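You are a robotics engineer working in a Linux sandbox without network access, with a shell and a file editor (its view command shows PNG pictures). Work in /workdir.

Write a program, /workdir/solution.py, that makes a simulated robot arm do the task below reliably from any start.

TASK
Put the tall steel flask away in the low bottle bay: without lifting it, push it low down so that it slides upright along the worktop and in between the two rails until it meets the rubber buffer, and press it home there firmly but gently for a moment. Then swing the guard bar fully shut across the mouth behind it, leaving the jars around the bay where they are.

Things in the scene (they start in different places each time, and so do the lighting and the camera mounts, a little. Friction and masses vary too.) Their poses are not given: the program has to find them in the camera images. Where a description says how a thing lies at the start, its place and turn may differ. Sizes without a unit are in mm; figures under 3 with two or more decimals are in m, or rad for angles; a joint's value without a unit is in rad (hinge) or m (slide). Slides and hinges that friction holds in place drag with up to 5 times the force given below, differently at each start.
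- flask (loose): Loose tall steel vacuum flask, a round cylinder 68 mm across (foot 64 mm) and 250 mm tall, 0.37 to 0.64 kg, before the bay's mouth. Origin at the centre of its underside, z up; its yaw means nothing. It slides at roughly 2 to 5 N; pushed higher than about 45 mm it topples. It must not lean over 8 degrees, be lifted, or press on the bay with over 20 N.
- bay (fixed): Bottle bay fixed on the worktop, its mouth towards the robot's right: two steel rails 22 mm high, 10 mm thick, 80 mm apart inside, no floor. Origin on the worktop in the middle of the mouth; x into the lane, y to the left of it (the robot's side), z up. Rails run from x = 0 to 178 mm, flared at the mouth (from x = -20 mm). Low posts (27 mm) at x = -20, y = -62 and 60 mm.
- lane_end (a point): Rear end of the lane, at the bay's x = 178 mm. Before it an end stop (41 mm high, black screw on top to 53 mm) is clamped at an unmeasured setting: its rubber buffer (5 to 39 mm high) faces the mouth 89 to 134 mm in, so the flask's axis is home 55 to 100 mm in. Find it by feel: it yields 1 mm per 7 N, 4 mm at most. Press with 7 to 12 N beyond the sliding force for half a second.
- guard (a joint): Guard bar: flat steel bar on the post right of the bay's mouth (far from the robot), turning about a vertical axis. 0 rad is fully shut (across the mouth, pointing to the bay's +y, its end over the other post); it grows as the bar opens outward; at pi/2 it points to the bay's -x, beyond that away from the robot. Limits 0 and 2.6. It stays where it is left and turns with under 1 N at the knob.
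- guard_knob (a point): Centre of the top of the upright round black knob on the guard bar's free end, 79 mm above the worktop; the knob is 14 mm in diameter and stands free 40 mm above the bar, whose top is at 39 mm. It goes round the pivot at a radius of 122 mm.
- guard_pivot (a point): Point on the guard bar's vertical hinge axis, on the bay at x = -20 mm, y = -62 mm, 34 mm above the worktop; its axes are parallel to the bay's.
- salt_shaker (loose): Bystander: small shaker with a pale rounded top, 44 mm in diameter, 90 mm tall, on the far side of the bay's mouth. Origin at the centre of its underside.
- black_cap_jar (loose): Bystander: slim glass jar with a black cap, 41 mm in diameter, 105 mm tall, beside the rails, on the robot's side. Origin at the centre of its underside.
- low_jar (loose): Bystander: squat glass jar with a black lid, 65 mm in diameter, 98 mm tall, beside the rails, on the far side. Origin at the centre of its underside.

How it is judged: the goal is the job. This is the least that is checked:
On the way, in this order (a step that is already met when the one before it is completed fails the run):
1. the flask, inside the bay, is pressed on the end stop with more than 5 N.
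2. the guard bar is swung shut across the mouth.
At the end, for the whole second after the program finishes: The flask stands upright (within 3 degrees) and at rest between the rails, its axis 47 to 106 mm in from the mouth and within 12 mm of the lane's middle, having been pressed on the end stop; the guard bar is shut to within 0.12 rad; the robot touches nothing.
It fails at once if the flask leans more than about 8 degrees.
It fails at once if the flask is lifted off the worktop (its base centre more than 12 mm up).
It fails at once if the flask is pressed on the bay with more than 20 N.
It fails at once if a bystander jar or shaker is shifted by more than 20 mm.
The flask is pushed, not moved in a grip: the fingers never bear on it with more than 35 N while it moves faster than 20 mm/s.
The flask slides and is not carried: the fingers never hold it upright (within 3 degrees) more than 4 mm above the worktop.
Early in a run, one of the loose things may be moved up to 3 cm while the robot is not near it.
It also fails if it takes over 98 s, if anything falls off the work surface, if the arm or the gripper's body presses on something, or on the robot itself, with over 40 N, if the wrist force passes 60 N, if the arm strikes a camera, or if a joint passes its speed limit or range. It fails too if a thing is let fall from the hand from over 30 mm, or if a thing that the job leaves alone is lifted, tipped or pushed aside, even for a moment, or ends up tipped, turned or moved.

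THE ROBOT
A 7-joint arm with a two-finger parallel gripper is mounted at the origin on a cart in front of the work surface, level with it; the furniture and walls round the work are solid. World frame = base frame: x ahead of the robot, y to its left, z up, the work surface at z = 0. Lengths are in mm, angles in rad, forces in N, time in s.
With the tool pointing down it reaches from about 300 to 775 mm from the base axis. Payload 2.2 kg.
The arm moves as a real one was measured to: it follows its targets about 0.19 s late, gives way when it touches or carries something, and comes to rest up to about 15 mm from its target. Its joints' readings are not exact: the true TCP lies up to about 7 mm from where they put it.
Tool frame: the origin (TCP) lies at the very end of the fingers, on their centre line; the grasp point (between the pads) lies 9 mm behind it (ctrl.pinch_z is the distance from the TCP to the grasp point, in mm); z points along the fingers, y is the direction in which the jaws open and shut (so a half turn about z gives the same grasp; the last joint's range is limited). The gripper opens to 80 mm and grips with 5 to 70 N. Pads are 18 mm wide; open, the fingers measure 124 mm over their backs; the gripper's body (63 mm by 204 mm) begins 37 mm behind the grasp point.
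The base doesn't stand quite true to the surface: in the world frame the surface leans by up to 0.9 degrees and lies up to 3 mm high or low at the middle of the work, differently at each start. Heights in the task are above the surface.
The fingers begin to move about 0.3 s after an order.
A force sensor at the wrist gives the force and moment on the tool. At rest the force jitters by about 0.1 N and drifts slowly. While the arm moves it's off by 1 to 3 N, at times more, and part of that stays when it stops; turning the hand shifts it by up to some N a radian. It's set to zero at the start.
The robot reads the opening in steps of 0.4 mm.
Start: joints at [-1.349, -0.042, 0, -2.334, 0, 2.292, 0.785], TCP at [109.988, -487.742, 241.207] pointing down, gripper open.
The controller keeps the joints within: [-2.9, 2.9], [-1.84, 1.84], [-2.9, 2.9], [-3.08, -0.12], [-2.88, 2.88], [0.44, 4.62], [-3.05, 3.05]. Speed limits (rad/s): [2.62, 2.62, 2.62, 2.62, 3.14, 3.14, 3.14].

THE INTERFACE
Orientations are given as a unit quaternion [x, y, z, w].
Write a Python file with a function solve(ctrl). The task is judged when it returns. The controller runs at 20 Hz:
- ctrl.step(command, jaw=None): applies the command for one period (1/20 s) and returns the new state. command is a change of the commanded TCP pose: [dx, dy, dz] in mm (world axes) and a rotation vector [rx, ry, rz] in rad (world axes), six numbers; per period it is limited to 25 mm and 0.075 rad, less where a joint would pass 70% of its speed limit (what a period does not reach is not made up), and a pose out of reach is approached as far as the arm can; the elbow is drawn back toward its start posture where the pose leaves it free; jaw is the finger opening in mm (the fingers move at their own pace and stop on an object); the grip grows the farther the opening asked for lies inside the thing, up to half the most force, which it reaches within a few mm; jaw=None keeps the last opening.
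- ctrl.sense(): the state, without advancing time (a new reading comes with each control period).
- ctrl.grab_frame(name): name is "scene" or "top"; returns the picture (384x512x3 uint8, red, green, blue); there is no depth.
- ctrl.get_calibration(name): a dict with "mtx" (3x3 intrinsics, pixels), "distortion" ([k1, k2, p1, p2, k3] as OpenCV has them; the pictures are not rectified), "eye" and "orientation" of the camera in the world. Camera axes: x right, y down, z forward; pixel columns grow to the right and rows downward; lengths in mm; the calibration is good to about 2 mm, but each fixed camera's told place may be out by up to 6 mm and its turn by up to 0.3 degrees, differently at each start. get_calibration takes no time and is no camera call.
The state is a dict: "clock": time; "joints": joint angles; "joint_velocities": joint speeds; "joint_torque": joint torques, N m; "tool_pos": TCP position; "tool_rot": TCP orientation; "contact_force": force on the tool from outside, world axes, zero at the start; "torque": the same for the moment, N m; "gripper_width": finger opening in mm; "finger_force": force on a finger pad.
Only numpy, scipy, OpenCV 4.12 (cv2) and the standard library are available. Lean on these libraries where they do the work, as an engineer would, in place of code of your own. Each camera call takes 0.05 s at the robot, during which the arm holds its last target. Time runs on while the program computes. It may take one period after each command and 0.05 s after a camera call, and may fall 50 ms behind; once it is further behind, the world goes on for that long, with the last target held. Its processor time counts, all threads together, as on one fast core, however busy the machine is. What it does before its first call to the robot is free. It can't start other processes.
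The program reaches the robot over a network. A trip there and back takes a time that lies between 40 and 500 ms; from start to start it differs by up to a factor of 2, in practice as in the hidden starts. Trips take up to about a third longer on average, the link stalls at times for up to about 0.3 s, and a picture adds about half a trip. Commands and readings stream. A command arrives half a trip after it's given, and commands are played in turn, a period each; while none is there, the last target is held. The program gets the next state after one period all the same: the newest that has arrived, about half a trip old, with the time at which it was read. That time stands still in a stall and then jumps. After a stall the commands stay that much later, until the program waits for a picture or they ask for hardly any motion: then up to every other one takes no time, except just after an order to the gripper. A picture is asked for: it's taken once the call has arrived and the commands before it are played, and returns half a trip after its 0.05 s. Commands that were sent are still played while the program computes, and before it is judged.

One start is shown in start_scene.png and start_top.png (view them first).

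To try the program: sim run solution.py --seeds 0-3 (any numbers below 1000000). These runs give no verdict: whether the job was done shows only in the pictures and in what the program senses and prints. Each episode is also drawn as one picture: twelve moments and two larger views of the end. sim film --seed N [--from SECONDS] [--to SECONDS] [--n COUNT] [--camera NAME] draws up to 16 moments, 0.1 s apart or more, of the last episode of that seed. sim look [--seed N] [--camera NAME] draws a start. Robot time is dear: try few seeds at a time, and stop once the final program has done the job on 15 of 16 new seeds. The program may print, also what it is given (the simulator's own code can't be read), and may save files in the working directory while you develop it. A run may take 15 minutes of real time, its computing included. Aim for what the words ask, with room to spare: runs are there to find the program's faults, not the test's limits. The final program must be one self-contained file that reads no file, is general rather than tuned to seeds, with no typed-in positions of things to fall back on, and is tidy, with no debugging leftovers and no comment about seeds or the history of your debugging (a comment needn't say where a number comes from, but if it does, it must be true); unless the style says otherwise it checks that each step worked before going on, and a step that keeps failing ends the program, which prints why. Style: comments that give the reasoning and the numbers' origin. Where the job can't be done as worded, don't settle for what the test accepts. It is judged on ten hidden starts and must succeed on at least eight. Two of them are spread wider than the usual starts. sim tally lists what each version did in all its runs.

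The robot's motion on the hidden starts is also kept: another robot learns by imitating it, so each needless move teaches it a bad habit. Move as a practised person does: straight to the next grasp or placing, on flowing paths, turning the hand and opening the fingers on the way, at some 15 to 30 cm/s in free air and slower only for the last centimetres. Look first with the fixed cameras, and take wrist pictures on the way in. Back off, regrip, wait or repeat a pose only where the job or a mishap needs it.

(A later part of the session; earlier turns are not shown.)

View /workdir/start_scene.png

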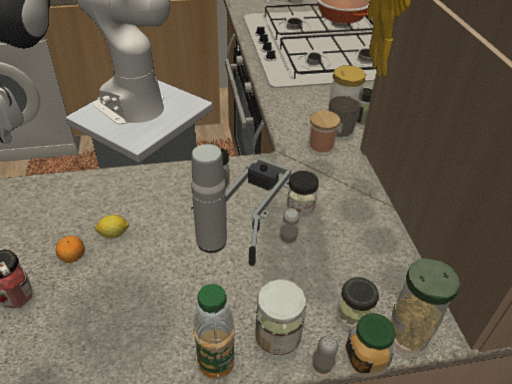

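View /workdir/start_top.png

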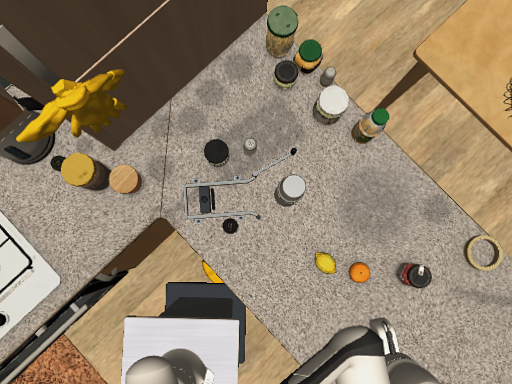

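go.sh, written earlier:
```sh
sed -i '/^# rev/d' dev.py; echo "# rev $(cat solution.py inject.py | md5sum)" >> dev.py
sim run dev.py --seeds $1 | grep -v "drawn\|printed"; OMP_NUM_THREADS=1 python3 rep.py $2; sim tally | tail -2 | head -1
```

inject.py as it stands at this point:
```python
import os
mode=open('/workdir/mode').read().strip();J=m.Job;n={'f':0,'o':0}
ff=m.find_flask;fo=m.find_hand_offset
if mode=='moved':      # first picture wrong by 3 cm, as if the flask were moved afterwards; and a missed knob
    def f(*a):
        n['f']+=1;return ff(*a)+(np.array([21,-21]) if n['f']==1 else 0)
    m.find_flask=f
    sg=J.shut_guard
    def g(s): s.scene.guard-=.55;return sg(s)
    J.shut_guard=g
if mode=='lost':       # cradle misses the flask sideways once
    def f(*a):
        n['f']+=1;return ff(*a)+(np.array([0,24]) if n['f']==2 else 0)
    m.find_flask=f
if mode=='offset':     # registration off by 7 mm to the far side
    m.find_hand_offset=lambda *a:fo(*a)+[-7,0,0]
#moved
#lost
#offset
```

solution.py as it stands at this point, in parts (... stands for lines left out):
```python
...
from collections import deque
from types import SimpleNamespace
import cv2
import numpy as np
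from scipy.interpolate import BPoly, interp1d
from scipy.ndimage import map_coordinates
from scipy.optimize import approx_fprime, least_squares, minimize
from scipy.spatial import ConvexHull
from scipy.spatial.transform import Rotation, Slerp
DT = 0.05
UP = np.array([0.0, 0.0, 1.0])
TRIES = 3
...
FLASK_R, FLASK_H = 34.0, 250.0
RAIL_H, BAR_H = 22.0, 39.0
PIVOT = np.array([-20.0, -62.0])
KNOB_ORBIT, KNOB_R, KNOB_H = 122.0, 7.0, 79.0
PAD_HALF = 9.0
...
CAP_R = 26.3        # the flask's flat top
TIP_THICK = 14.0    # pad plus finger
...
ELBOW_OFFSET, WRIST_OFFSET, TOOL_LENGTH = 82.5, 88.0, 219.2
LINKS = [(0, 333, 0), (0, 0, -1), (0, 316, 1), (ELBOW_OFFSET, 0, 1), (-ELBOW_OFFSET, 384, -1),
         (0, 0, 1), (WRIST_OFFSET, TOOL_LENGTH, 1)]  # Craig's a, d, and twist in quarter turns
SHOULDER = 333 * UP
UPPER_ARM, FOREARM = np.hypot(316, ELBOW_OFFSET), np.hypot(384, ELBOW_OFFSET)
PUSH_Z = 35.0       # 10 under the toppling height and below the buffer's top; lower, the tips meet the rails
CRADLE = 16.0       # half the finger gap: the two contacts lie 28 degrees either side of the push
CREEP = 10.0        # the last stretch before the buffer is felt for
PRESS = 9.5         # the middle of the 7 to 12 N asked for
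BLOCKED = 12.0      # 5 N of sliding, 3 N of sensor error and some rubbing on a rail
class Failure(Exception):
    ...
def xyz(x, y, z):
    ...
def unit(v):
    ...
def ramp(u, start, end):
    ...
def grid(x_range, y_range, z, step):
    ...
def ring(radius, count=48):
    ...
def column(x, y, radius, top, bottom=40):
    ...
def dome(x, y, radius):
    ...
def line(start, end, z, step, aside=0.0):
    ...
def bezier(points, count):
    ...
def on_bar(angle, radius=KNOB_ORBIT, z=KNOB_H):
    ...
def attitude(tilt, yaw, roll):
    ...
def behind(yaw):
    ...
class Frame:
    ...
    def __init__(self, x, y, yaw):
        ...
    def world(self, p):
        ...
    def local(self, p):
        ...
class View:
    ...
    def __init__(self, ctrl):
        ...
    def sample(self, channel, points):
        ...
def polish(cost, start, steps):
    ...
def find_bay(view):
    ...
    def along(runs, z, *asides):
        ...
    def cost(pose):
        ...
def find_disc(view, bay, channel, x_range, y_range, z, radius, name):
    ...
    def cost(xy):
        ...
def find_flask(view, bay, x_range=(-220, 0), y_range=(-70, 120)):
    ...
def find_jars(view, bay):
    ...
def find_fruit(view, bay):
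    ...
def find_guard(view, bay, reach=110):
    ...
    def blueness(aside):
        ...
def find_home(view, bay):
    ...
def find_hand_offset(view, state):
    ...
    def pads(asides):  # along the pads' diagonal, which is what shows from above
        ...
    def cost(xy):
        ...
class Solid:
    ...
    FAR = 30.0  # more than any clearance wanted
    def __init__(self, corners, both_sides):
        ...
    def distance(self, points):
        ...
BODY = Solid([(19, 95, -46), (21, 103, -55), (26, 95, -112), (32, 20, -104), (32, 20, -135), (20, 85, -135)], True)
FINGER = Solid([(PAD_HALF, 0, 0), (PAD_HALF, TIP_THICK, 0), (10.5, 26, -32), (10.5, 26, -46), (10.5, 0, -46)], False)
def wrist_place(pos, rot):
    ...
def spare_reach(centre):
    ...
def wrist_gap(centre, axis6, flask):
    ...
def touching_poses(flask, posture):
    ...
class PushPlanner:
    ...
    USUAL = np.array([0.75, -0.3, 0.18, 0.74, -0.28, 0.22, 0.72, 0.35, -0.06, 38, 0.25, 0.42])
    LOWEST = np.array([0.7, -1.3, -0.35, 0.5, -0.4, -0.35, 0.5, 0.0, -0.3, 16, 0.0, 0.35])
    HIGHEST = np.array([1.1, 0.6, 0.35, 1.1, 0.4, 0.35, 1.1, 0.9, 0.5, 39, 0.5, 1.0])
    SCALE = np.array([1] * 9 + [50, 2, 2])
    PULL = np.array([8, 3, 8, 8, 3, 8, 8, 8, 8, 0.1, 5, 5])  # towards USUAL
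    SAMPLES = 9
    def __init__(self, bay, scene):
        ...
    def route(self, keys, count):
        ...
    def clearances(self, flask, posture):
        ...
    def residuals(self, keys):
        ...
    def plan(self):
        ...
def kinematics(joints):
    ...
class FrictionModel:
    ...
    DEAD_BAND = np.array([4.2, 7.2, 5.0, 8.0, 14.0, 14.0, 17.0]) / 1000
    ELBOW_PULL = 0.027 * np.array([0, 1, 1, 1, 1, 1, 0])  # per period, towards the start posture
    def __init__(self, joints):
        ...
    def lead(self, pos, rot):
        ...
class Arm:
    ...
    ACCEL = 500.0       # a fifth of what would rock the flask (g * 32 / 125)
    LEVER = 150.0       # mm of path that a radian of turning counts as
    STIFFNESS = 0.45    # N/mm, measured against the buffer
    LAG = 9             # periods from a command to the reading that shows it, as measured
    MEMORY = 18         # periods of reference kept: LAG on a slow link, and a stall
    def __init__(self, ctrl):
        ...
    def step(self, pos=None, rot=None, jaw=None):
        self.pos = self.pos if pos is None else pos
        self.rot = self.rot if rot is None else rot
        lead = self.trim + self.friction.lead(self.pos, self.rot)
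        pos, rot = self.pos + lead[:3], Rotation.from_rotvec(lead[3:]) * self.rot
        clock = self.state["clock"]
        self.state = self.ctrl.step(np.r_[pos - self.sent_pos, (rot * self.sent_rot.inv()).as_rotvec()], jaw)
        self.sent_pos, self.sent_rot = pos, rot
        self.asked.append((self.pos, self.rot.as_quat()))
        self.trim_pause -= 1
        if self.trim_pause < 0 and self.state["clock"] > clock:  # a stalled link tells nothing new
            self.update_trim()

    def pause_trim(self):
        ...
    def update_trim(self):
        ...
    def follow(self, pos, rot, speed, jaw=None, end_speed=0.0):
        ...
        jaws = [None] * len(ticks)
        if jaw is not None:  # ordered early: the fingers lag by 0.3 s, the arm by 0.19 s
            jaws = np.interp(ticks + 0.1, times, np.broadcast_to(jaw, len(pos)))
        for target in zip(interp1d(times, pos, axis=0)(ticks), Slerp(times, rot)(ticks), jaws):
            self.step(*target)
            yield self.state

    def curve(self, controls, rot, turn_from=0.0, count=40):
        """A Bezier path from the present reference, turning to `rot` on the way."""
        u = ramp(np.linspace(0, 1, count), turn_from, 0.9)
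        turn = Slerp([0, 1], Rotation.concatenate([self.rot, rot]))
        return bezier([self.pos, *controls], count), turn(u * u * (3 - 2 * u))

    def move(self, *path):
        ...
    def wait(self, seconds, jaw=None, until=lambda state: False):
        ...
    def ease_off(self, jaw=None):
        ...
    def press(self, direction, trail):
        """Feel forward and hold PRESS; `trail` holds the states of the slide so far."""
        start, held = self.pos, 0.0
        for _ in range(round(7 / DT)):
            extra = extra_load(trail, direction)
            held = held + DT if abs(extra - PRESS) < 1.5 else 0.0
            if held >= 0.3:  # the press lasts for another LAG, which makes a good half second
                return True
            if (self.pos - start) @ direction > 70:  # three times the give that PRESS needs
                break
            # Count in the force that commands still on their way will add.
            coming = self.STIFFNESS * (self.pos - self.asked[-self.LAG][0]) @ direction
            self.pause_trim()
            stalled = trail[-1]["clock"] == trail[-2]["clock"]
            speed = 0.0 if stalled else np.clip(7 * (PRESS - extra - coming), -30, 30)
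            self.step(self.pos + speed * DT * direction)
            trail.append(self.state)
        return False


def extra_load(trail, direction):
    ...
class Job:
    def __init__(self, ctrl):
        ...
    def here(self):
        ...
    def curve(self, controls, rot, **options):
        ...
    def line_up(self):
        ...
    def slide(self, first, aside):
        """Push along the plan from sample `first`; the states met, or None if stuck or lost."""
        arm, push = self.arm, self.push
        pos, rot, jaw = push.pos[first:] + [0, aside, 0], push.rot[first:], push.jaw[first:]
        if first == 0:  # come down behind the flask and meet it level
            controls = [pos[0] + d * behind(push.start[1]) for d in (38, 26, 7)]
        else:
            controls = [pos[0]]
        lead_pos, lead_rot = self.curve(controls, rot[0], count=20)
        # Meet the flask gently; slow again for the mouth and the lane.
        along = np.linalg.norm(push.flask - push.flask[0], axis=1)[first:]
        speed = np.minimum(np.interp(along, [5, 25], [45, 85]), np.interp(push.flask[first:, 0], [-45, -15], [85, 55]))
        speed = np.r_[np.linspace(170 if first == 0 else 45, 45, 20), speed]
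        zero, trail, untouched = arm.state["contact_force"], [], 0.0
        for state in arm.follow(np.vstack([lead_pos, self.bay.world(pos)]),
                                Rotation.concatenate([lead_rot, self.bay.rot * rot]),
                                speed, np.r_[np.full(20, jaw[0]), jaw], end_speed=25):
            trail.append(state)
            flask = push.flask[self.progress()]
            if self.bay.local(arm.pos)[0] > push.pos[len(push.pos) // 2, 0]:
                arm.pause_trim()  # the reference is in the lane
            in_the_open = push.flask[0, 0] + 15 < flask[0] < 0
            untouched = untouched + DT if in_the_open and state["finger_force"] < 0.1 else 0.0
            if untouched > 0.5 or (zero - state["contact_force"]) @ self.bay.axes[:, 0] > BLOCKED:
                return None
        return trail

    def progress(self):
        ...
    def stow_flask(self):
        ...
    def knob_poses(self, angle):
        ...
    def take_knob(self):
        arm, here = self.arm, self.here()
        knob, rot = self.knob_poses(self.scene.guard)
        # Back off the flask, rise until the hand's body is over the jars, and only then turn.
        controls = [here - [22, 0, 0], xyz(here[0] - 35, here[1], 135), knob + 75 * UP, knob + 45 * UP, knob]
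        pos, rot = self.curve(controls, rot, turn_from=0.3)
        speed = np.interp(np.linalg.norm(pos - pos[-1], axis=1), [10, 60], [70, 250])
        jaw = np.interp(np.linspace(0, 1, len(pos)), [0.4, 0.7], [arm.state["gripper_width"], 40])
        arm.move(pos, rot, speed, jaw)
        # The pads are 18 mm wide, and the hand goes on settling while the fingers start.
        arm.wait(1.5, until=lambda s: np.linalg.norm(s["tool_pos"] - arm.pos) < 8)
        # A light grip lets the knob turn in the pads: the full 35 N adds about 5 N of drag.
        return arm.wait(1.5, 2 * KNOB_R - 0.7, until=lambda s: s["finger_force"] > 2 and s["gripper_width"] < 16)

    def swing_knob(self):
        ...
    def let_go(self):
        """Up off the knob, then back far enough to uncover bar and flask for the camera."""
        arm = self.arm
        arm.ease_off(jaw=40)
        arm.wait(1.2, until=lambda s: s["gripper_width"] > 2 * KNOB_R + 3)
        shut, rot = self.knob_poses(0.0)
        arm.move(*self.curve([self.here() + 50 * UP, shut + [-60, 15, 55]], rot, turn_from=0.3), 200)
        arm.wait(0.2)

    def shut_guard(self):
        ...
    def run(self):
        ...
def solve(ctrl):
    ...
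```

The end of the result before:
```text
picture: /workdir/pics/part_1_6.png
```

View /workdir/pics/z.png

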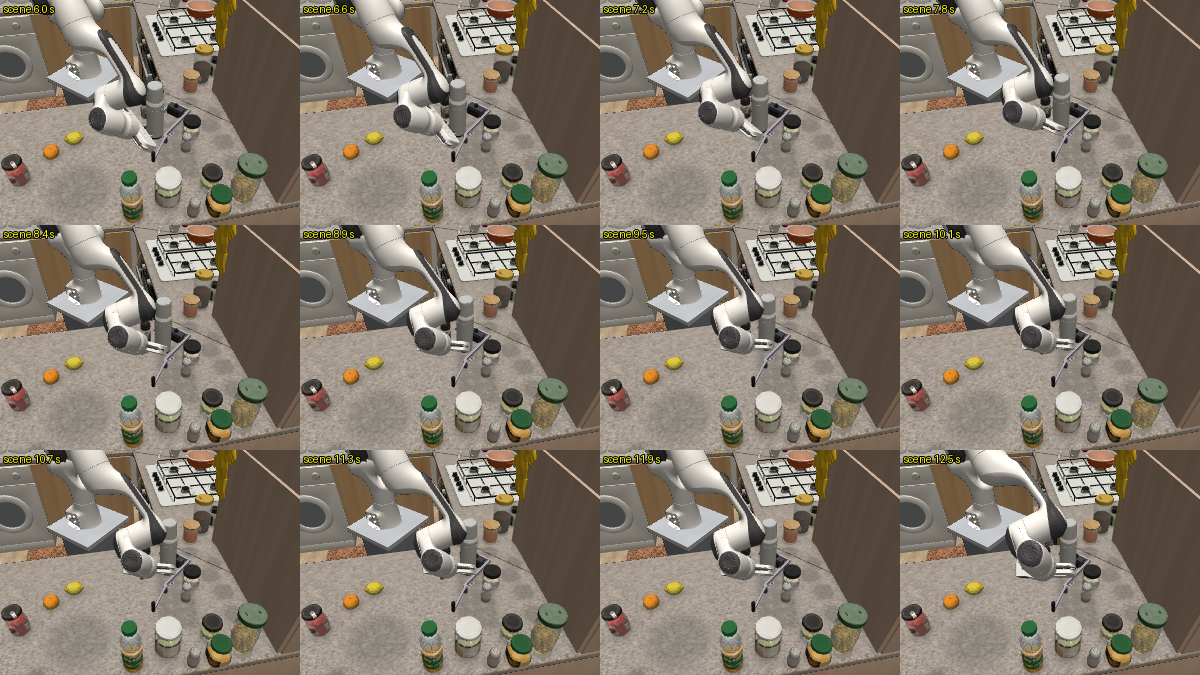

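```bash
cd /workdir; python3 - <<'E'
s=open('solution.py').read()
def R(a,b):
    global s
    assert s.count(a)==1,(s.count(a),a); s=s.replace(a,b)
R('''        if self.trim_pause < 0 and self.state["clock"] > clock:  # a stalled link tells nothing new
''','''        if self.trim_pause >= 0:  # what was learnt on another stretch soon does more harm than good
            self.trim *= 0.95
        elif self.state["clock"] > clock:  # a stalled link tells nothing new
''')
R('''            stalled = trail[-1]["clock"] == trail[-2]["clock"]
            speed = 0.0 if stalled else np.clip(7 * (PRESS - extra - coming), -30, 30)
            self.step(self.pos + speed * DT * direction)
''','''            velocity = np.clip(7 * (PRESS - extra - coming), -30, 30) * direction
            # Under load the finger would creep round the flask; hold it on its line.
            aside = np.cross(UP, direction)
            velocity += 0.9 * ((start - self.state["tool_pos"]) @ aside) * aside
            stalled = trail[-1]["clock"] == trail[-2]["clock"]
            self.step(self.pos if stalled else self.pos + velocity * DT)
''')
R('''        # Back off the flask, rise until the hand's body is over the jars, and only then turn.
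        controls = [here - [22, 0, 0], xyz(here[0] - 35, here[1], 135), knob + 75 * UP, knob + 45 * UP, knob]
''','''        # Back off the flask, rise clear of the rail and the jars, and only then cross and turn.
        controls = [here + [-18, 0, 5], here + [-20, 0, 75], xyz(here[0] - 40, here[1], 140),
                    knob + 75 * UP, knob + 45 * UP, knob]
''')
R("rot, turn_from=0.3)\n        speed","rot, turn_from=0.35)\n        speed")
open('solution.py','w').write(s)
E
cat > inject.py <<'E'
mode=open('/workdir/mode').read().strip();J=m.Job;n={'f':0}
ff=m.find_flask;pr=m.Arm.press
if mode=='lost':
    def f(*a):
        n['f']+=1;return ff(*a)+(np.array([-45,0]) if n['f']==2 else 0)
    m.find_flask=f
if mode=='wedge':
    el=m.extra_load
    def p(s,*a):
        n['f']+=1;return False if n['f']==1 else pr(s,*a)
    m.Arm.press=p
E
for m in lost wedge; do echo $m > mode; echo "== $m"; echo "#$m" >> inject.py; bash go.sh 6 1; done; : > inject.py; bash go.sh 6,1023,21 3
```

```text
== lost
seed 6: ran (21.32 s, 0.87 s of it while the program computed)
  peaks (forces smoothed over 0.04 s; joint_speed as a share of its limit): {'wrist_N': 10.55, 'joint_speed': 0.27}
    Done: flask 83 mm in, -1 mm off the middle; guard at 0.01 rad.
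1 run
[-1] bay [547.0, -167.0] off [ 2.9 -3.5] trip 0.21 fl [-135.3   33.4] home 84.0 moved@look fl 45 jars [0.0 0.0 0.0] end fl [83.5 -0.5] g 0.007 jars [0.0 0.0 0.2]
   press True t 9.4-11.8 peak 8.7 in-band 1.00s  2ff slide 0.8 max 3.2 press 9.3 | beyond plan [ 4.9 -4.4 -1.6] rot [-0.2  1.1 -1.2] | guard (array([ 2.9, -5.5,  4.5]), 'F 9') grip 13 end 19.5
    cap 10@12.0 low 36@11.7 salt 35@14.0 fruit 34@4.6 fruit2 86@4.6 rail 5@7.2 body 12@9.6 wrist 18@7.1 table 12@12.2 white 49@14.2 bottle 86@15.5 knob 14@6.3 bar 6@7.0
version 10, dev.py: 1 runs, on seeds 6; peak wrist force 11 N, highest fall 0 mm, largest shift of a thing to be left alone 0 mm
== wedge
seed 6: ran (23.37 s, 0.47 s of it while the program computed)
  peaks (forces smoothed over 0.04 s; joint_speed as a share of its limit): {'wrist_N': 9.98, 'joint_speed': 0.27}
    The flask is not home; trying again.
    Done: flask 84 mm in, 0 mm off the middle; guard at 0.01 rad.
1 run
[-1] bay [547.0, -167.0] off [ 2.9 -3.5] trip 0.21 fl [-90.3  33.4] home 84.0 moved@look fl 0 jars [0.0 0.0 0.0] end fl [83.5  0.1] g 0.006 jars [0.0 0.0 0.1]
   press True t 11.5-13.9 peak 9.0 in-band 0.85s  2ff slide 0.8 max 1.4 press 9.7 | beyond plan [ 5.3  1.4 -0.3] rot [-0.1  1.1 -1.1] | guard (array([ 3.4, -5.6,  4.1]), 'F 8') grip 13 end 21.5
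    cap 9@14.1 low 40@13.9 salt 35@16.1 fruit 51@4.2 fruit2 112@4.2 rail 6@6.6 body 7@9.4 wrist 18@7.2 table 11@9.7 white 49@16.3 bottle 86@17.8 knob 19@5.6 bar 8@6.3
version 11, dev.py: 1 runs, on seeds 6; peak wrist force 10 N, highest fall 0 mm, largest shift of a thing to be left alone 0 mm
seed 6: ran (20.27 s, 0.47 s of it while the program computed)
  peaks (forces smoothed over 0.04 s; joint_speed as a share of its limit): {'wrist_N': 9.84, 'joint_speed': 0.27}
    Done: flask 83 mm in, 0 mm off the middle; guard at 0.01 rad.
seed 1023: ran (21.48 s, 0.82 s of it while the program computed)
  peaks (forces smoothed over 0.04 s; joint_speed as a share of its limit): {'wrist_N': 10.24, 'joint_speed': 0.31}
    Done: flask 102 mm in, 3 mm off the middle; guard at -0.02 rad.
seed 21: ran (19.23 s, 0.29 s of it while the program computed)
  peaks (forces smoothed over 0.04 s; joint_speed as a share of its limit): {'wrist_N': 10.11, 'joint_speed': 0.3}
    Done: flask 77 mm in, 1 mm off the middle; guard at 0.01 rad.
3 run
[-3] bay [547.0, -167.0] off [ 2.9 -3.5] trip 0.21 fl [-90.3  33.4] home 84.0 moved@look fl 0 jars [0.0 0.0 0.0] end fl [83.5  0.0] g 0.007 jars [0.0 0.0 0.0]
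   press True t 8.7-11.1 peak 8.8 in-band 1.00s  2ff slide 0.8 max 1.4 press 9.8 | beyond plan [ 5.0 -4.5 -1.6] rot [-0.3  1.1 -1.3] | guard (array([ 2.7, -5.1,  4.4]), 'F 7') grip 13 end 18.4
    cap 10@11.3 low 35@10.8 salt 35@13.3 fruit 51@4.2 fruit2 112@4.2 rail 6@6.6 body 12@8.9 wrist 18@7.2 table 12@11.5 white 49@13.5 bottle 86@14.8 knob 19@5.6 bar 8@6.3
[-2] bay [447.0, -218.0] off [ 1.0 -1.0] trip 0.30 fl [-115.6   45.2] home 97.5 moved@look fl 0 jars [0.0 0.0 0.0] end fl [101.8   2.7] g -0.019 jars [0.0 0.0 0.0]
   press True t 9.5-11.7 peak 8.8 in-band 0.95s  2ff slide 1.1 max 1.4 press 10.2 | beyond plan [ 5.5 -5.1 -1.7] rot [-1.4  1.9 -0.5] | guard (array([ 1.6, -4.6, -0.2]), 'F 9') grip 14 end 19.6
    cap 8@12.0 low 29@11.3 salt 26@14.1 fruit -3@4.3 fruit2 40@4.5 rail 6@7.1 body 11@9.9 wrist 15@9.2 table 13@12.1 white 88@15.5 bottle 97@15.3 knob 17@6.0 bar 10@8.6
[-1] bay [482.0, -102.0] off [10.6 -6.7] trip 0.19 fl [-107.3   52.3] home 76.0 moved@look fl 0 jars [0.0 0.0 0.0] end fl [77.0  0.5] g 0.006 jars [0.0 0.0 0.0]
   press True t 7.9-10.4 peak 9.0 in-band 1.05s  2ff slide 0.8 max 1.7 press 9.8 | beyond plan [ 6.8 -5.7  0.2] rot [-0.4  1.0 -2.0] | guard (array([ 1.4, -3.2,  2.9]), 'F 6') grip 14 end 17.6
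    cap 12@10.6 low 48@9.9 salt 36@12.7 fruit 46@8.4 fruit2 31@3.9 rail 7@6.4 body 18@10.6 wrist 21@6.8 table 13@3.9 white 127@13.7 bottle 163@13.9 knob 19@5.5 bar 8@6.0
version 12, dev.py: 3 runs, on seeds 6,21,1023; peak wrist force 10 N, highest fall 0 mm, largest shift of a thing to be left alone 0 mm
```

```bash
cd /workdir; python3 - <<'E'
s=open('solution.py').read()
def R(a,b):
    global s
    assert s.count(a)==1,(s.count(a),a); s=s.replace(a,b)
R("turn_from=0.0, count=40","turning=(0.0, 0.9), count=40");R("count), turn_from, 0.9)","count), *turning)")
R("turning to `rot` on the way.","turning to `rot` over a share of the way.")
R("turn_from=0.35","turning=(0.35, 0.9)");R("turn_from=0.3)","turning=(0.3, 0.9))")
R("rot[0], count=20)","rot[0], turning=(0.0, 0.35), count=20)")
R("# come down behind the flask and meet it level","# turn while still high, come down behind the flask and meet it level")
open('solution.py','w').write(s)
E
cat > inject.py <<'E'
J=m.Job;pg=J.progress;n={'f':0}
def p(s):
    i=pg(s)
    if n['f']==0 and s.push.flask[i,0]>-70: n['f']=1;m.BLOCKED=-99
    elif n['f']==1: n['f']=2;m.BLOCKED=12
    return i
J.progress=p
E
bash go.sh 1023 1; : > inject.py; cat solution.py; awk 'length>120' solution.py
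```

```text
seed 1023: ran (25.33 s, 0.99 s of it while the program computed)
  peaks (forces smoothed over 0.04 s; joint_speed as a share of its limit): {'wrist_N': 10.39, 'joint_speed': 0.31}
    The flask is not home; trying again.
    Done: flask 102 mm in, 4 mm off the middle; guard at -0.02 rad.
1 run
[-1] bay [447.0, -218.0] off [-2.6 -0.7] trip 0.30 fl [-33.5  18.1] home 97.5 moved@look fl 87 jars [0.0 0.0 0.0] end fl [101.6   3.9] g -0.017 jars [0.1 0.0 0.1]
   press True t 13.5-15.6 peak 9.0 in-band 1.00s  2ff slide 1.0 max 2.5 press 10.2 | beyond plan [ 2.1 -5.8  0.5] rot [-1.6  1.9 -0.7] | guard (array([ 0.3, -4.9,  0.6]), 'F 8') grip 14 end 23.5
    cap 10@15.9 low 33@15.3 salt 26@18.0 fruit -4@4.3 fruit2 37@4.6 rail 9@16.3 body 10@13.8 wrist 15@12.5 table 12@9.6 white 89@19.4 bottle 98@19.3 knob 18@6.1 bar 10@12.6
version 13, dev.py: 1 runs, on seeds 1023; peak wrist force 10 N, highest fall 0 mm, largest shift of a thing to be left alone 0 mm
"""Slide the flask into the bottle bay, press it home and shut the guard bar.

1. The top camera finds everything. A second picture, with the hand just behind the
   flask, catches anything that has been moved and ties the camera to the fingers.
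2. On the open worktop the flask is pushed in the notch between the two part-open
   fingertips, because a round thing rolls away from a single pusher.
3. The hand is wider than the gap between the jars. So once the rails guide the flask,
   the jaws open and the hand swings aside, and the far finger alone pushes it home.
4. The guard's knob is gripped lightly and led round its arc onto the stop.

Units are mm, rad, N and s. Unless marked "world", places are in the bay's frame:
x into the lane, y towards the robot ("near" side), z up.
"""
from collections import deque
from types import SimpleNamespace

import cv2
import numpy as np
from scipy.interpolate import BPoly, interp1d
from scipy.ndimage import map_coordinates
from scipy.optimize import approx_fprime, least_squares, minimize
from scipy.spatial import ConvexHull
from scipy.spatial.transform import Rotation, Slerp

DT = 0.05
UP = np.array([0.0, 0.0, 1.0])
TRIES = 3

# Sizes from the task description.
FLASK_R, FLASK_H = 34.0, 250.0
RAIL_H, BAR_H = 22.0, 39.0
PIVOT = np.array([-20.0, -62.0])
KNOB_ORBIT, KNOB_R, KNOB_H = 122.0, 7.0, 79.0
PAD_HALF = 9.0

# Sizes measured in the camera pictures.
CAP_R = 26.3        # the flask's flat top
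TIP_THICK = 14.0    # pad plus finger

# The links of a Franka arm, which reproduce the TCP that this one reports.
ELBOW_OFFSET, WRIST_OFFSET, TOOL_LENGTH = 82.5, 88.0, 219.2
LINKS = [(0, 333, 0), (0, 0, -1), (0, 316, 1), (ELBOW_OFFSET, 0, 1), (-ELBOW_OFFSET, 384, -1),
         (0, 0, 1), (WRIST_OFFSET, TOOL_LENGTH, 1)]  # Craig's a, d, and twist in quarter turns
SHOULDER = 333 * UP
UPPER_ARM, FOREARM = np.hypot(316, ELBOW_OFFSET), np.hypot(384, ELBOW_OFFSET)

PUSH_Z = 35.0       # 10 under the toppling height and below the buffer's top; lower, the tips meet the rails
CRADLE = 16.0       # half the finger gap: the two contacts lie 28 degrees either side of the push
CREEP = 10.0        # the last stretch before the buffer is felt for
PRESS = 9.5         # the middle of the 7 to 12 N asked for
BLOCKED = 12.0      # 5 N of sliding, 3 N of sensor error and some rubbing on a rail


class Failure(Exception):
    """A step did not work and the job cannot go on."""


# ---------------------------------------------------------------------------- geometry

def xyz(x, y, z):
    return np.stack(np.broadcast_arrays(x, y, z), -1).astype(float)


def unit(v):
    return v / np.linalg.norm(v, axis=-1, keepdims=True)


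def ramp(u, start, end):
    return np.clip((u - start) / (end - start), 0, 1)


def grid(x_range, y_range, z, step):
    return xyz(np.arange(*x_range, step)[:, None], np.arange(*y_range, step), z)


def ring(radius, count=48):
    angle = np.linspace(0, 2 * np.pi, count, endpoint=False)
    return xyz(radius * np.cos(angle), radius * np.sin(angle), 0)


def column(x, y, radius, top, bottom=40):
    """Points on the wall of an upright cylinder."""
    rim = ring(radius, max(6, int(0.7 * radius)))
    return np.vstack([rim + [x, y, z] for z in np.arange(top, bottom, -8.0)])


def dome(x, y, radius):
    """Points on the upper half of a fruit, which is about 60 mm tall."""
    return np.vstack([ring(radius * np.cos(a), 16) + [x, y, 30 + 30 * np.sin(a)] for a in (0, 0.5, 0.9, 1.3)])


def line(start, end, z, step, aside=0.0):
    """Points along a level line, moved `aside` to its left."""
    d = np.subtract(end, start)
    length = np.hypot(*d)
    p = np.linspace(start, end, int(length / step) + 2) + aside * np.array([-d[1], d[0]]) / length
    return xyz(*p.T, z)


def bezier(points, count):
    return BPoly(np.array(points, float)[:, None], [0, 1])(np.linspace(0, 1, count))


def on_bar(angle, radius=KNOB_ORBIT, z=KNOB_H):
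    """A point of the guard bar at an opening angle; by default the knob's top."""
    return xyz(PIVOT[0] - radius * np.sin(angle), PIVOT[1] + radius * np.cos(angle), z)


def attitude(tilt, yaw, roll):
    """Hand leaning back by `tilt` from upright, heading `yaw`, its near end raised by `roll`."""
    return Rotation.from_euler("yxz", xyz(np.pi - tilt, roll, yaw))


def behind(yaw):
    return -xyz(np.cos(yaw), np.sin(yaw), 0)


class Frame:
    """A level frame on the worktop."""

    def __init__(self, x, y, yaw):
        self.origin = np.array([x, y, 0.0])
        self.yaw = yaw
        self.rot = Rotation.from_euler("z", yaw)
        self.axes = self.rot.as_matrix()

    def world(self, p):
        return p @ self.axes.T + self.origin

    def local(self, p):
        return (p - self.origin) @ self.axes


# ------------------------------------------------------------------------------ vision

class View:
    """One picture from the top camera, read at world points.

    Both channels are logarithmic, so the lamp's strength and tint only add a constant.
    Steel can be as bright as the worktop but is bluer, and the worktop's speckle
    all but cancels in the blue/red ratio.
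    """

    def __init__(self, ctrl):
        self.cal = ctrl.get_calibration("top")
        self.axes = Rotation.from_quat(self.cal["orientation"]).as_matrix()
        log = np.log(ctrl.grab_frame("top").astype(np.float32) + 5)
        self.light = log.mean(2)
        self.blue = log[..., 2] - log[..., 0]

    def sample(self, channel, points):
        # Projected here because cv2.projectPoints also builds a Jacobian, too slow for dense grids.
        ray = (points - self.cal["eye"]) @ self.axes
        uv = ray[..., :2] / ray[..., 2:]
        uv *= 1 + self.cal["distortion"][0] * (uv ** 2).sum(-1, keepdims=True)  # this lens has only k1
        uv = uv * np.diag(self.cal["mtx"])[:2] + self.cal["mtx"][:2, 2]
        return map_coordinates(channel, [uv[..., 1], uv[..., 0]], order=1, mode="nearest")


def polish(cost, start, steps):
    """Refine a grid search's best cell to a fraction of a pixel."""
    simplex = np.vstack([start, start + np.diag(steps)])
    return minimize(cost, start, method="Nelder-Mead", options={"initial_simplex": simplex, "xatol": 0.02})


def find_bay(view):
    """Match the bay's steel, mouth to the robot's right: first its U, then rails and screw tabs.

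    The cross bar and the tabs are placed as measured in the pictures. The end stop can pass for
    the cross bar, so the place along the lane is settled by the tabs alone.
    """
    sides = [((2, y), (176, y)) for y in (45, -45)]
    cross_bar = [((182, -38), (182, 38))]
    tabs = [((x, y - 3), (x, y + 3)) for x in (30, 150) for y in (58, -58)]

    def along(runs, z, *asides):
        return np.vstack([line(a, b, z, 3, aside) for a, b in runs for aside in asides])

    step, half = 4, 50
    cells = grid((250, 800), (-450, 350), RAIL_H, step)  # world: the reach ahead of the robot
    plan = view.sample(view.blue, cells)
    plan = np.clip(plan - np.median(plan), 0, 0.15)
    on, off = along(sides + cross_bar, RAIL_H, 0), along(sides + cross_bar, RAIL_H, -11, 11)
    best = (-np.inf,)
    for yaw in np.radians(np.arange(45, 136, 3)):
        kernel = np.zeros((2 * half + 1,) * 2, np.float32)
        for points, sign in ((on, 1), (off, -1)):
            ij = np.round(Frame(0, 0, yaw).world(points)[:, :2] / step).astype(int) + half
            np.add.at(kernel, tuple(ij.T), sign / len(ij))
        score = cv2.filter2D(plan, -1, kernel)
        ij = np.unravel_index(score.argmax(), score.shape)
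        best = max(best, (score[ij], *cells[ij][:2], yaw))

    on = np.vstack([along(sides, RAIL_H, -3, 0, 3), along(tabs, 3, -9, -7, -5, 5, 7, 9)])
    off = np.vstack([along(sides, RAIL_H, -9, 9), along(tabs, 3, -15, -13, 13, 15)])
    worktop = np.median(view.sample(view.blue, Frame(*best[1:]).world(off)))
    steel = np.clip(view.blue - worktop, -0.02, 0.15)

    def cost(pose):
        frame = Frame(*pose)
        return view.sample(steel, frame.world(off)).mean() - view.sample(steel, frame.world(on)).mean()

    slid = np.array(best[1:]) + np.arange(-50, 51, 2)[:, None] * behind(best[3])
    fit = polish(cost, min(slid, key=cost), [3, 3, 0.02])
    if -fit.fun < 0.04:  # the real bay scores 0.08 or more
        raise Failure("the bay is not to be seen")
    return Frame(*fit.x)


def find_disc(view, bay, channel, x_range, y_range, z, radius, name):
    """Centre of the level disc at height z that stands out most from its surround."""
    step, pad = 2, 22
    margin = (-step * pad, step * pad)
    cells = grid(np.add(x_range, margin), np.add(y_range, margin), z, step)
    r = step * np.hypot(*np.mgrid[-pad:pad + 1, -pad:pad + 1])
    inner, outer = (r < radius - 1) & (r > radius - 12), (r > radius + 1) & (r < radius + 7)
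    kernel = inner / inner.sum() - outer / outer.sum()
    score = cv2.filter2D(view.sample(channel, bay.world(cells)), -1, kernel)[pad:-pad, pad:-pad]
    ij = np.unravel_index(score.argmax(), score.shape)
    if score[ij] < 0.1:  # the faintest real top, the shaker's, scores about 0.2 or more
        raise Failure(f"the {name} is not to be seen")
    inside, outside = ring(radius - 2), ring(radius + 2)

    def cost(xy):
        return np.mean(view.sample(channel, bay.world(outside + [*xy, z]))
                       - view.sample(channel, bay.world(inside + [*xy, z])))

    return polish(cost, cells[pad:, pad:][ij][:2], [1.5, 1.5]).x


def find_flask(view, bay, x_range=(-220, 0), y_range=(-70, 120)):
    return find_disc(view, bay, view.light, x_range, y_range, FLASK_H, CAP_R, "flask")


def find_jars(view, bay):
    """The bystanders as rows of x, y, radius and height, each sought on its own side of the bay."""
    # Only what outshines the worktop counts for the shaker, or the edge of a black lid would win.
    worktop = np.median(view.sample(view.light, bay.world(grid((-80, 60), (-200, -90), 0, 5))))
    pale = np.maximum(view.light, worktop - 0.1)
    return np.array([
        [*find_disc(view, bay, -view.light, (-10, 150), (60, 150), 105, 20, "black-cap jar"), 20.5, 105],
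        [*find_disc(view, bay, -view.light, (0, 170), (-190, -75), 98, 32.5, "low jar"), 32.5, 98],
        [*find_disc(view, bay, pale, (-80, 60), (-200, -90), 85, 13, "shaker"), 22, 90]])


def find_fruit(view, bay):
    """Yellow or orange things where the hand's near end comes down, as x, y and radius."""
    step = 3
    cells = grid((-330, 0), (60, 280), 40, step)
    plan = view.sample(view.blue, bay.world(cells))
    mask = (plan < np.median(plan) - 1).astype(np.uint8)
    fruit = []
    for outline in cv2.findContours(mask, cv2.RETR_EXTERNAL, cv2.CHAIN_APPROX_NONE)[0]:
        (col, row), radius = cv2.minEnclosingCircle(outline)
        if 15 < radius * step < 50:
            fruit.append([*cells[round(row), round(col), :2], radius * step])
    return fruit


def find_guard(view, bay, reach=110):
    """The guard's angle: that of the thin steel line out from the pivot."""
    angles = np.arange(-0.1, 2.65, 0.005)[:, None]
    radii = np.arange(20.0, reach, 3.0)

    def blueness(aside):
        return view.sample(view.blue, bay.world(on_bar(angles + aside / radii, radii, BAR_H)))

    score = np.median((blueness(-1.5) + blueness(1.5)) / 2 - np.maximum(blueness(-8), blueness(8)), axis=1)
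    if score.max() < 0.04:
        raise Failure("the guard bar is not to be seen")
    peak = (score > score.max() / 2) & (abs(angles[:, 0] - angles[score.argmax()]) < 0.1)
    return np.average(angles[peak, 0], weights=score[peak])


def find_home(view, bay):
    """Roughly where the flask's axis will stop, from the first dark edge along the lane."""
    faces = []
    for z in (5, 39):  # the edge seen is the buffer's lower or upper one; the wrong guess reads short
        cells = grid((70, 150), (-22, 23), z, 0.5)
        profile = view.sample(view.light, bay.world(cells)).mean(1)
        faces.append(cells[np.argmax(profile < (profile[:10].mean() + profile.min()) / 2), 0, 0])
    return np.clip(max(faces), 89, 134) - FLASK_R


def find_hand_offset(view, state):
    """Where the camera sees the two black pads less where the joints put them (world).

    Camera and joint errors can add up to 20 mm, and the lane leaves only 6 mm a side.
    """
    rot = Rotation.from_quat(state["tool_rot"])
    middle = state["gripper_width"] / 2 + 4

    def pads(asides):  # along the pads' diagonal, which is what shows from above
        along, side, aside = np.meshgrid(np.linspace(-1, 1, 9), (-middle, middle), asides)
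        return state["tool_pos"] + rot.apply(xyz(7 * along, side + aside, -PAD_HALF - 7 * along).reshape(-1, 3))

    on, off = pads([-2, 0, 2]), pads([-9, 9])

    def cost(xy):
        shift = xyz(xy[..., 0], xy[..., 1], 0)[..., None, :]
        return view.sample(view.light, on + shift).mean(-1) - view.sample(view.light, off + shift).mean(-1)

    shifts = grid((-22, 23), (-22, 23), 0, 2).reshape(-1, 3)[:, :2]
    fit = polish(cost, shifts[cost(shifts).argmin()], [1.0, 1.0])
    if -fit.fun < 0.25:  # pads in plain view score about 1
        raise Failure("the finger pads are not to be seen")
    return np.r_[fit.x, 0]


# ---------------------------------------------------------------------------- planning

class Solid:
    """A convex body in the tool frame, from corners mirrored in x and, if `both_sides`, in y."""

    FAR = 30.0  # more than any clearance wanted

    def __init__(self, corners, both_sides):
        y_signs = (1, -1) if both_sides else (1,)
        self.corners = np.array([(i * x, j * y, z) for x, y, z in corners for i in (1, -1) for j in y_signs])
        # With bevels added, the largest distance from a bounding plane is nearly the true distance.
        bevels = unit(np.array([d for d in np.ndindex(3, 3, 3) if d != (1, 1, 1)]) - 1.0)
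        self.normals = np.unique(np.vstack([ConvexHull(self.corners).equations[:, :3], bevels]).round(3), axis=0)
        self.offsets = (self.normals @ self.corners.T).max(1, keepdims=True)
        self.low, self.high = self.corners.min(0) - self.FAR, self.corners.max(0) + self.FAR
< truncated lines 334-560 >
...elf.pos if pos is None else pos
        self.rot = self.rot if rot is None else rot
        lead = self.trim + self.friction.lead(self.pos, self.rot)
        pos, rot = self.pos + lead[:3], Rotation.from_rotvec(lead[3:]) * self.rot
        clock = self.state["clock"]
        self.state = self.ctrl.step(np.r_[pos - self.sent_pos, (rot * self.sent_rot.inv()).as_rotvec()], jaw)
        self.sent_pos, self.sent_rot = pos, rot
        self.asked.append((self.pos, self.rot.as_quat()))
        self.trim_pause -= 1
        if self.trim_pause >= 0:  # what was learnt on another stretch soon does more harm than good
            self.trim *= 0.95
        elif self.state["clock"] > clock:  # a stalled link tells nothing new
            self.update_trim()

    def pause_trim(self):
        """Call while the hand is guided or held by something, or the trim would fight it."""
        self.trim_pause = self.MEMORY

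    def update_trim(self):
        """Integrate the error to the nearest point of the recent path, so that lag is not one."""
        pos, quat = (np.array(values) for values in zip(*self.asked))
        turn = (Rotation.from_quat(quat) * Rotation.from_quat(self.state["tool_rot"]).inv()).as_rotvec()
        errors = np.hstack([pos - self.state["tool_pos"], turn])[:-6]  # the newest cannot show yet
        errors = interp1d(np.arange(len(errors)), errors, axis=0)(np.arange(0, len(errors) - 1, 0.1))
        error = errors[np.linalg.norm(errors * np.repeat([1, 60], 3), axis=1).argmin()]
        # 1.1/s is well damped at this lag; less at speed, where the arm cuts corners.
        speed = np.linalg.norm(pos[-self.LAG] - pos[-self.LAG - 1]) / DT
        limit = np.repeat([20, 0.08], 3)
        self.trim = np.clip(self.trim + 1.1 * DT / (1 + (speed / 150) ** 2) * error, -limit, limit)

    def follow(self, pos, rot, speed, jaw=None, end_speed=0.0):
        """Run along dense poses within the speed and ACCEL limits, yielding each state."""
        length = np.maximum(np.linalg.norm(np.diff(pos, axis=0), axis=1),
                            self.LEVER * (rot[1:] * rot[:-1].inv()).magnitude()) + 1e-6
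        v = np.broadcast_to(speed, len(pos)).astype(float)
        v[0], v[-1] = 0.0, end_speed
        for i in range(len(length)):
            v[i + 1] = min(v[i + 1], np.sqrt(v[i] ** 2 + 2 * self.ACCEL * length[i]))
        for i in reversed(range(len(length))):
            v[i] = min(v[i], np.sqrt(v[i + 1] ** 2 + 2 * self.ACCEL * length[i]))
        times = np.r_[0, np.cumsum(2 * length / (v[1:] + v[:-1]))]
        ticks = np.linspace(0, times[-1], int(np.ceil(times[-1] / DT)) + 1)[1:]
        jaws = [None] * len(ticks)
        if jaw is not None:  # ordered early: the fingers lag by 0.3 s, the arm by 0.19 s
            jaws = np.interp(ticks + 0.1, times, np.broadcast_to(jaw, len(pos)))
        for target in zip(interp1d(times, pos, axis=0)(ticks), Slerp(times, rot)(ticks), jaws):
            self.step(*target)
            yield self.state

    def curve(self, controls, rot, turning=(0.0, 0.9), count=40):
        """A Bezier path from the present reference, turning to `rot` over a share of the way."""
        u = ramp(np.linspace(0, 1, count), *turning)
        turn = Slerp([0, 1], Rotation.concatenate([self.rot, rot]))
        return bezier([self.pos, *controls], count), turn(u * u * (3 - 2 * u))

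    def move(self, *path):
        for _ in self.follow(*path):
            pass

    def wait(self, seconds, jaw=None, until=lambda state: False):
        """Hold the reference; True as soon as `until` is met, False if time runs out."""
        for _ in range(round(seconds / DT)):
            self.step(jaw=jaw)
            if until(self.state):
                return True
        return False

    def ease_off(self, jaw=None):
        """Take the load off by bringing the reference back to where the hand is."""
        self.pause_trim()
        for pos in np.linspace(self.pos, self.state["tool_pos"], 4)[1:]:
            self.step(pos, jaw=jaw)

    def press(self, direction, trail):
        """Feel forward and hold PRESS; `trail` holds the states of the slide so far."""
        start, held = self.pos, 0.0
        for _ in range(round(7 / DT)):
            extra = extra_load(trail, direction)
            held = held + DT if abs(extra - PRESS) < 1.5 else 0.0
            if held >= 0.3:  # the press lasts for another LAG, which makes a good half second
                return True
            if (self.pos - start) @ direction > 70:  # three times the give that PRESS needs
                break
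            # Count in the force that commands still on their way will add.
            coming = self.STIFFNESS * (self.pos - self.asked[-self.LAG][0]) @ direction
            self.pause_trim()
            velocity = np.clip(7 * (PRESS - extra - coming), -30, 30) * direction
            # Under load the finger would creep round the flask; hold it on its line.
            aside = np.cross(UP, direction)
            velocity += 0.9 * ((start - self.state["tool_pos"]) @ aside) * aside
            stalled = trail[-1]["clock"] == trail[-2]["clock"]
            self.step(self.pos if stalled else self.pos + velocity * DT)
            trail.append(self.state)
        return False


def extra_load(trail, direction):
    """The present load along `direction` beyond that of the last centimetre of free travel.

    Taking the difference also cancels the force sensor's offset at this attitude.
    """
    along, load = np.array([(s["tool_pos"] @ direction, -s["contact_force"] @ direction) for s in trail]).T
    ago = along.max() - along
    free = (ago > 5) & (ago < 15)  # hand and buffer give about 4 mm under the press
    return load[-2:].mean() - np.median(load[free] if free.any() else load)


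# ----------------------------------------------------------------------------- the job

class Job:
    def __init__(self, ctrl):
        self.ctrl = ctrl
        self.arm = Arm(ctrl)
        view = View(ctrl)
        # The bay as the camera has it, and as the arm has it once the two are tied together.
        self.seen_bay = self.bay = bay = find_bay(view)
        self.scene = SimpleNamespace(flask=find_flask(view, bay), jars=find_jars(view, bay),
                                     fruit=find_fruit(view, bay), guard=find_guard(view, bay),
                                     home=find_home(view, bay))
        self.push = PushPlanner(bay, self.scene).plan()

    def here(self):
        return self.bay.local(self.arm.state["tool_pos"])

    def curve(self, controls, rot, **options):
        return self.arm.curve(self.bay.world(np.array(controls)), self.bay.rot * rot, **options)

    def line_up(self):
        """Go to just behind the flask, look again, and replan if anything has moved."""
        arm, push, scene = self.arm, self.push, self.scene
        # 60 mm back and from the robot's side, neither flask nor forearm hides the pads and a
        # flask moved by 3 cm is not met. Coming more from that side also takes less reach.
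        tilt, start_yaw, roll = push.start
        for yaw in min(start_yaw, -0.35) - np.arange(0, 0.6, 0.1):
            spot, rot = xyz(*scene.flask, PUSH_Z + 45) + (FLASK_R + 60) * behind(yaw), attitude(tilt, yaw, roll)
            if spare_reach(wrist_place(self.bay.world(spot), self.bay.rot * rot)[0]) > 30:
                break
        arm.move(*self.curve([spot + 60 * UP + 15 * behind(yaw), spot], rot), 280, 2 * CRADLE)
        arm.wait(0.2)  # the arm's lag, so that the picture is of a hand nearly at rest
        view = View(self.ctrl)
        arm.state = self.ctrl.sense()
        self.bay = Frame(*(self.seen_bay.origin - find_hand_offset(view, arm.state))[:2], self.seen_bay.yaw)
        # Searching only as far as the flask can have gone keeps the white arm out of it.
        flask = find_flask(view, self.seen_bay, (scene.flask[0] - 40, 0), scene.flask[1] + np.array([-50, 50]))
        jars = find_jars(view, self.seen_bay)
        if max(abs(flask - scene.flask).max(), abs(jars - scene.jars).max()) > 2:
            scene.flask, scene.jars = flask, jars
            self.push = PushPlanner(self.bay, scene).plan()

    def slide(self, first, aside):
        """Push along the plan from sample `first`; the states met, or None if stuck or lost."""
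        arm, push = self.arm, self.push
        pos, rot, jaw = push.pos[first:] + [0, aside, 0], push.rot[first:], push.jaw[first:]
        if first == 0:  # turn while still high, come down behind the flask and meet it level
            controls = [pos[0] + d * behind(push.start[1]) for d in (38, 26, 7)]
        else:
            controls = [pos[0]]
        lead_pos, lead_rot = self.curve(controls, rot[0], turning=(0.0, 0.35), count=20)
        # Meet the flask gently; slow again for the mouth and the lane.
        along = np.linalg.norm(push.flask - push.flask[0], axis=1)[first:]
        speed = np.minimum(np.interp(along, [5, 25], [45, 85]), np.interp(push.flask[first:, 0], [-45, -15], [85, 55]))
        speed = np.r_[np.linspace(170 if first == 0 else 45, 45, 20), speed]
        zero, trail, untouched = arm.state["contact_force"], [], 0.0
        for state in arm.follow(np.vstack([lead_pos, self.bay.world(pos)]),
                                Rotation.concatenate([lead_rot, self.bay.rot * rot]),
                                speed, np.r_[np.full(20, jaw[0]), jaw], end_speed=25):
            trail.append(state)
            flask = push.flask[self.progress()]
            if self.bay.local(arm.pos)[0] > push.pos[len(push.pos) // 2, 0]:
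                arm.pause_trim()  # the reference is in the lane
            in_the_open = push.flask[0, 0] + 15 < flask[0] < 0
            untouched = untouched + DT if in_the_open and state["finger_force"] < 0.1 else 0.0
            if untouched > 0.5 or (zero - state["contact_force"]) @ self.bay.axes[:, 0] > BLOCKED:
                return None
        return trail

    def progress(self):
        """The sample of the plan that the hand has reached."""
        return np.linalg.norm(self.push.pos - self.here(), axis=1).argmin()

    def stow_flask(self):
        arm = self.arm
        first, aside = 0, 0.0
        for _ in range(TRIES):
            if first == 0:
                self.line_up()
            trail = self.slide(first, aside)
            if trail and arm.press(self.bay.axes[:, 0], trail):
                short = self.push.pos[-1, 0] + CREEP - self.here()[0]
                if short < 8:  # well beyond the error in where the buffer was seen
                    return
            # Stuck or lost. Before the mouth, start afresh. In the lane the flask is wedged
            # between the finger and a rail, so step towards that rail, against the side load.
            loaded, reached = arm.state["contact_force"], self.progress()
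            arm.ease_off()
            print("The flask is not home; trying again.")
            if self.push.flask[reached, 0] < 0:
                first = 0
            else:
                arm.wait(0.5)
                aside -= 4 * np.sign((loaded - arm.state["contact_force"]) @ self.bay.axes[:, 1])
                first = max(reached - 4, 1)
        raise Failure("the flask will not slide home")

    def knob_poses(self, angle):
        """TCP poses that have the pads on the knob, the tips 17 mm above the bar.

        At the open guard the hand is nearly upright and turned, to miss the tall things
        beyond. It ends leaning back and facing a little away, to keep the wrist off the flask.
        """
        rot = attitude(0.5 - 0.17 * angle, 0.55 * angle - 0.2, 0)
        return on_bar(angle, z=KNOB_H - 14) + rot.apply(self.ctrl.pinch_z * UP), rot

    def take_knob(self):
        arm, here = self.arm, self.here()
        knob, rot = self.knob_poses(self.scene.guard)
        # Back off the flask, rise clear of the rail and the jars, and only then cross and turn.
        controls = [here + [-18, 0, 5], here + [-20, 0, 75], xyz(here[0] - 40, here[1], 140),
                    knob + 75 * UP, knob + 45 * UP, knob]
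        pos, rot = self.curve(controls, rot, turning=(0.35, 0.9))
        speed = np.interp(np.linalg.norm(pos - pos[-1], axis=1), [10, 60], [70, 250])
        jaw = np.interp(np.linspace(0, 1, len(pos)), [0.4, 0.7], [arm.state["gripper_width"], 40])
        arm.move(pos, rot, speed, jaw)
        # The pads are 18 mm wide, and the hand goes on settling while the fingers start.
        arm.wait(1.5, until=lambda s: np.linalg.norm(s["tool_pos"] - arm.pos) < 8)
        # A light grip lets the knob turn in the pads: the full 35 N adds about 5 N of drag.
        return arm.wait(1.5, 2 * KNOB_R - 0.7, until=lambda s: s["finger_force"] > 2 and s["gripper_width"] < 16)

    def swing_knob(self):
        """Lead the knob round, and on past zero until it is felt to stand on its stop."""
        arm, forward, trail = self.arm, self.bay.axes[:, 0], []
        angles = np.linspace(self.scene.guard, -0.3, 60)  # 37 mm over: the arm's give under 16 N
        pos, rot = self.knob_poses(angles)
        speed = np.interp(angles, [-0.05, 0.05, 0.45], [28, 45, 160])
        for state in arm.follow(self.bay.world(pos), self.bay.rot * rot, speed):
            trail.append(state)
            arm.pause_trim()
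            if self.here()[0] > PIVOT[0] - 20:
                standing = (state["tool_pos"] - trail[-3]["tool_pos"]) @ forward < 1
                if standing and extra_load(trail, forward) > 2:
                    return

    def let_go(self):
        """Up off the knob, then back far enough to uncover bar and flask for the camera."""
        arm = self.arm
        arm.ease_off(jaw=40)
        arm.wait(1.2, until=lambda s: s["gripper_width"] > 2 * KNOB_R + 3)
        shut, rot = self.knob_poses(0.0)
        arm.move(*self.curve([self.here() + 50 * UP, shut + [-60, 15, 55]], rot, turning=(0.3, 0.9)), 200)
        arm.wait(0.2)

    def shut_guard(self):
        self.arm.ease_off()
        for _ in range(TRIES):
            if self.take_knob():
                self.swing_knob()
            self.let_go()
            view = View(self.ctrl)
            self.scene.guard = find_guard(view, self.seen_bay, reach=80)  # the forearm may hide the rest
            if self.scene.guard < 0.05:  # two pixels at the knob
                return view
            print("The guard is not shut; trying again.")
        raise Failure("the guard bar will not shut")

    def run(self):
        self.stow_flask()
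        view = self.shut_guard()
        x, y = find_flask(view, self.seen_bay, (20, 130), (-30, 30))
        if abs(x - self.scene.home) > 10 or abs(y) > 14:
            raise Failure(f"the flask stands at ({x:.0f}, {y:.0f}) mm, which is not against the buffer")
        print(f"Done: flask {x:.0f} mm in, {y:.0f} mm off the middle; guard at {self.scene.guard:.2f} rad.")


def solve(ctrl):
    try:
        Job(ctrl).run()
    except Failure as failure:
        print(f"Stopped: {failure}.")
```

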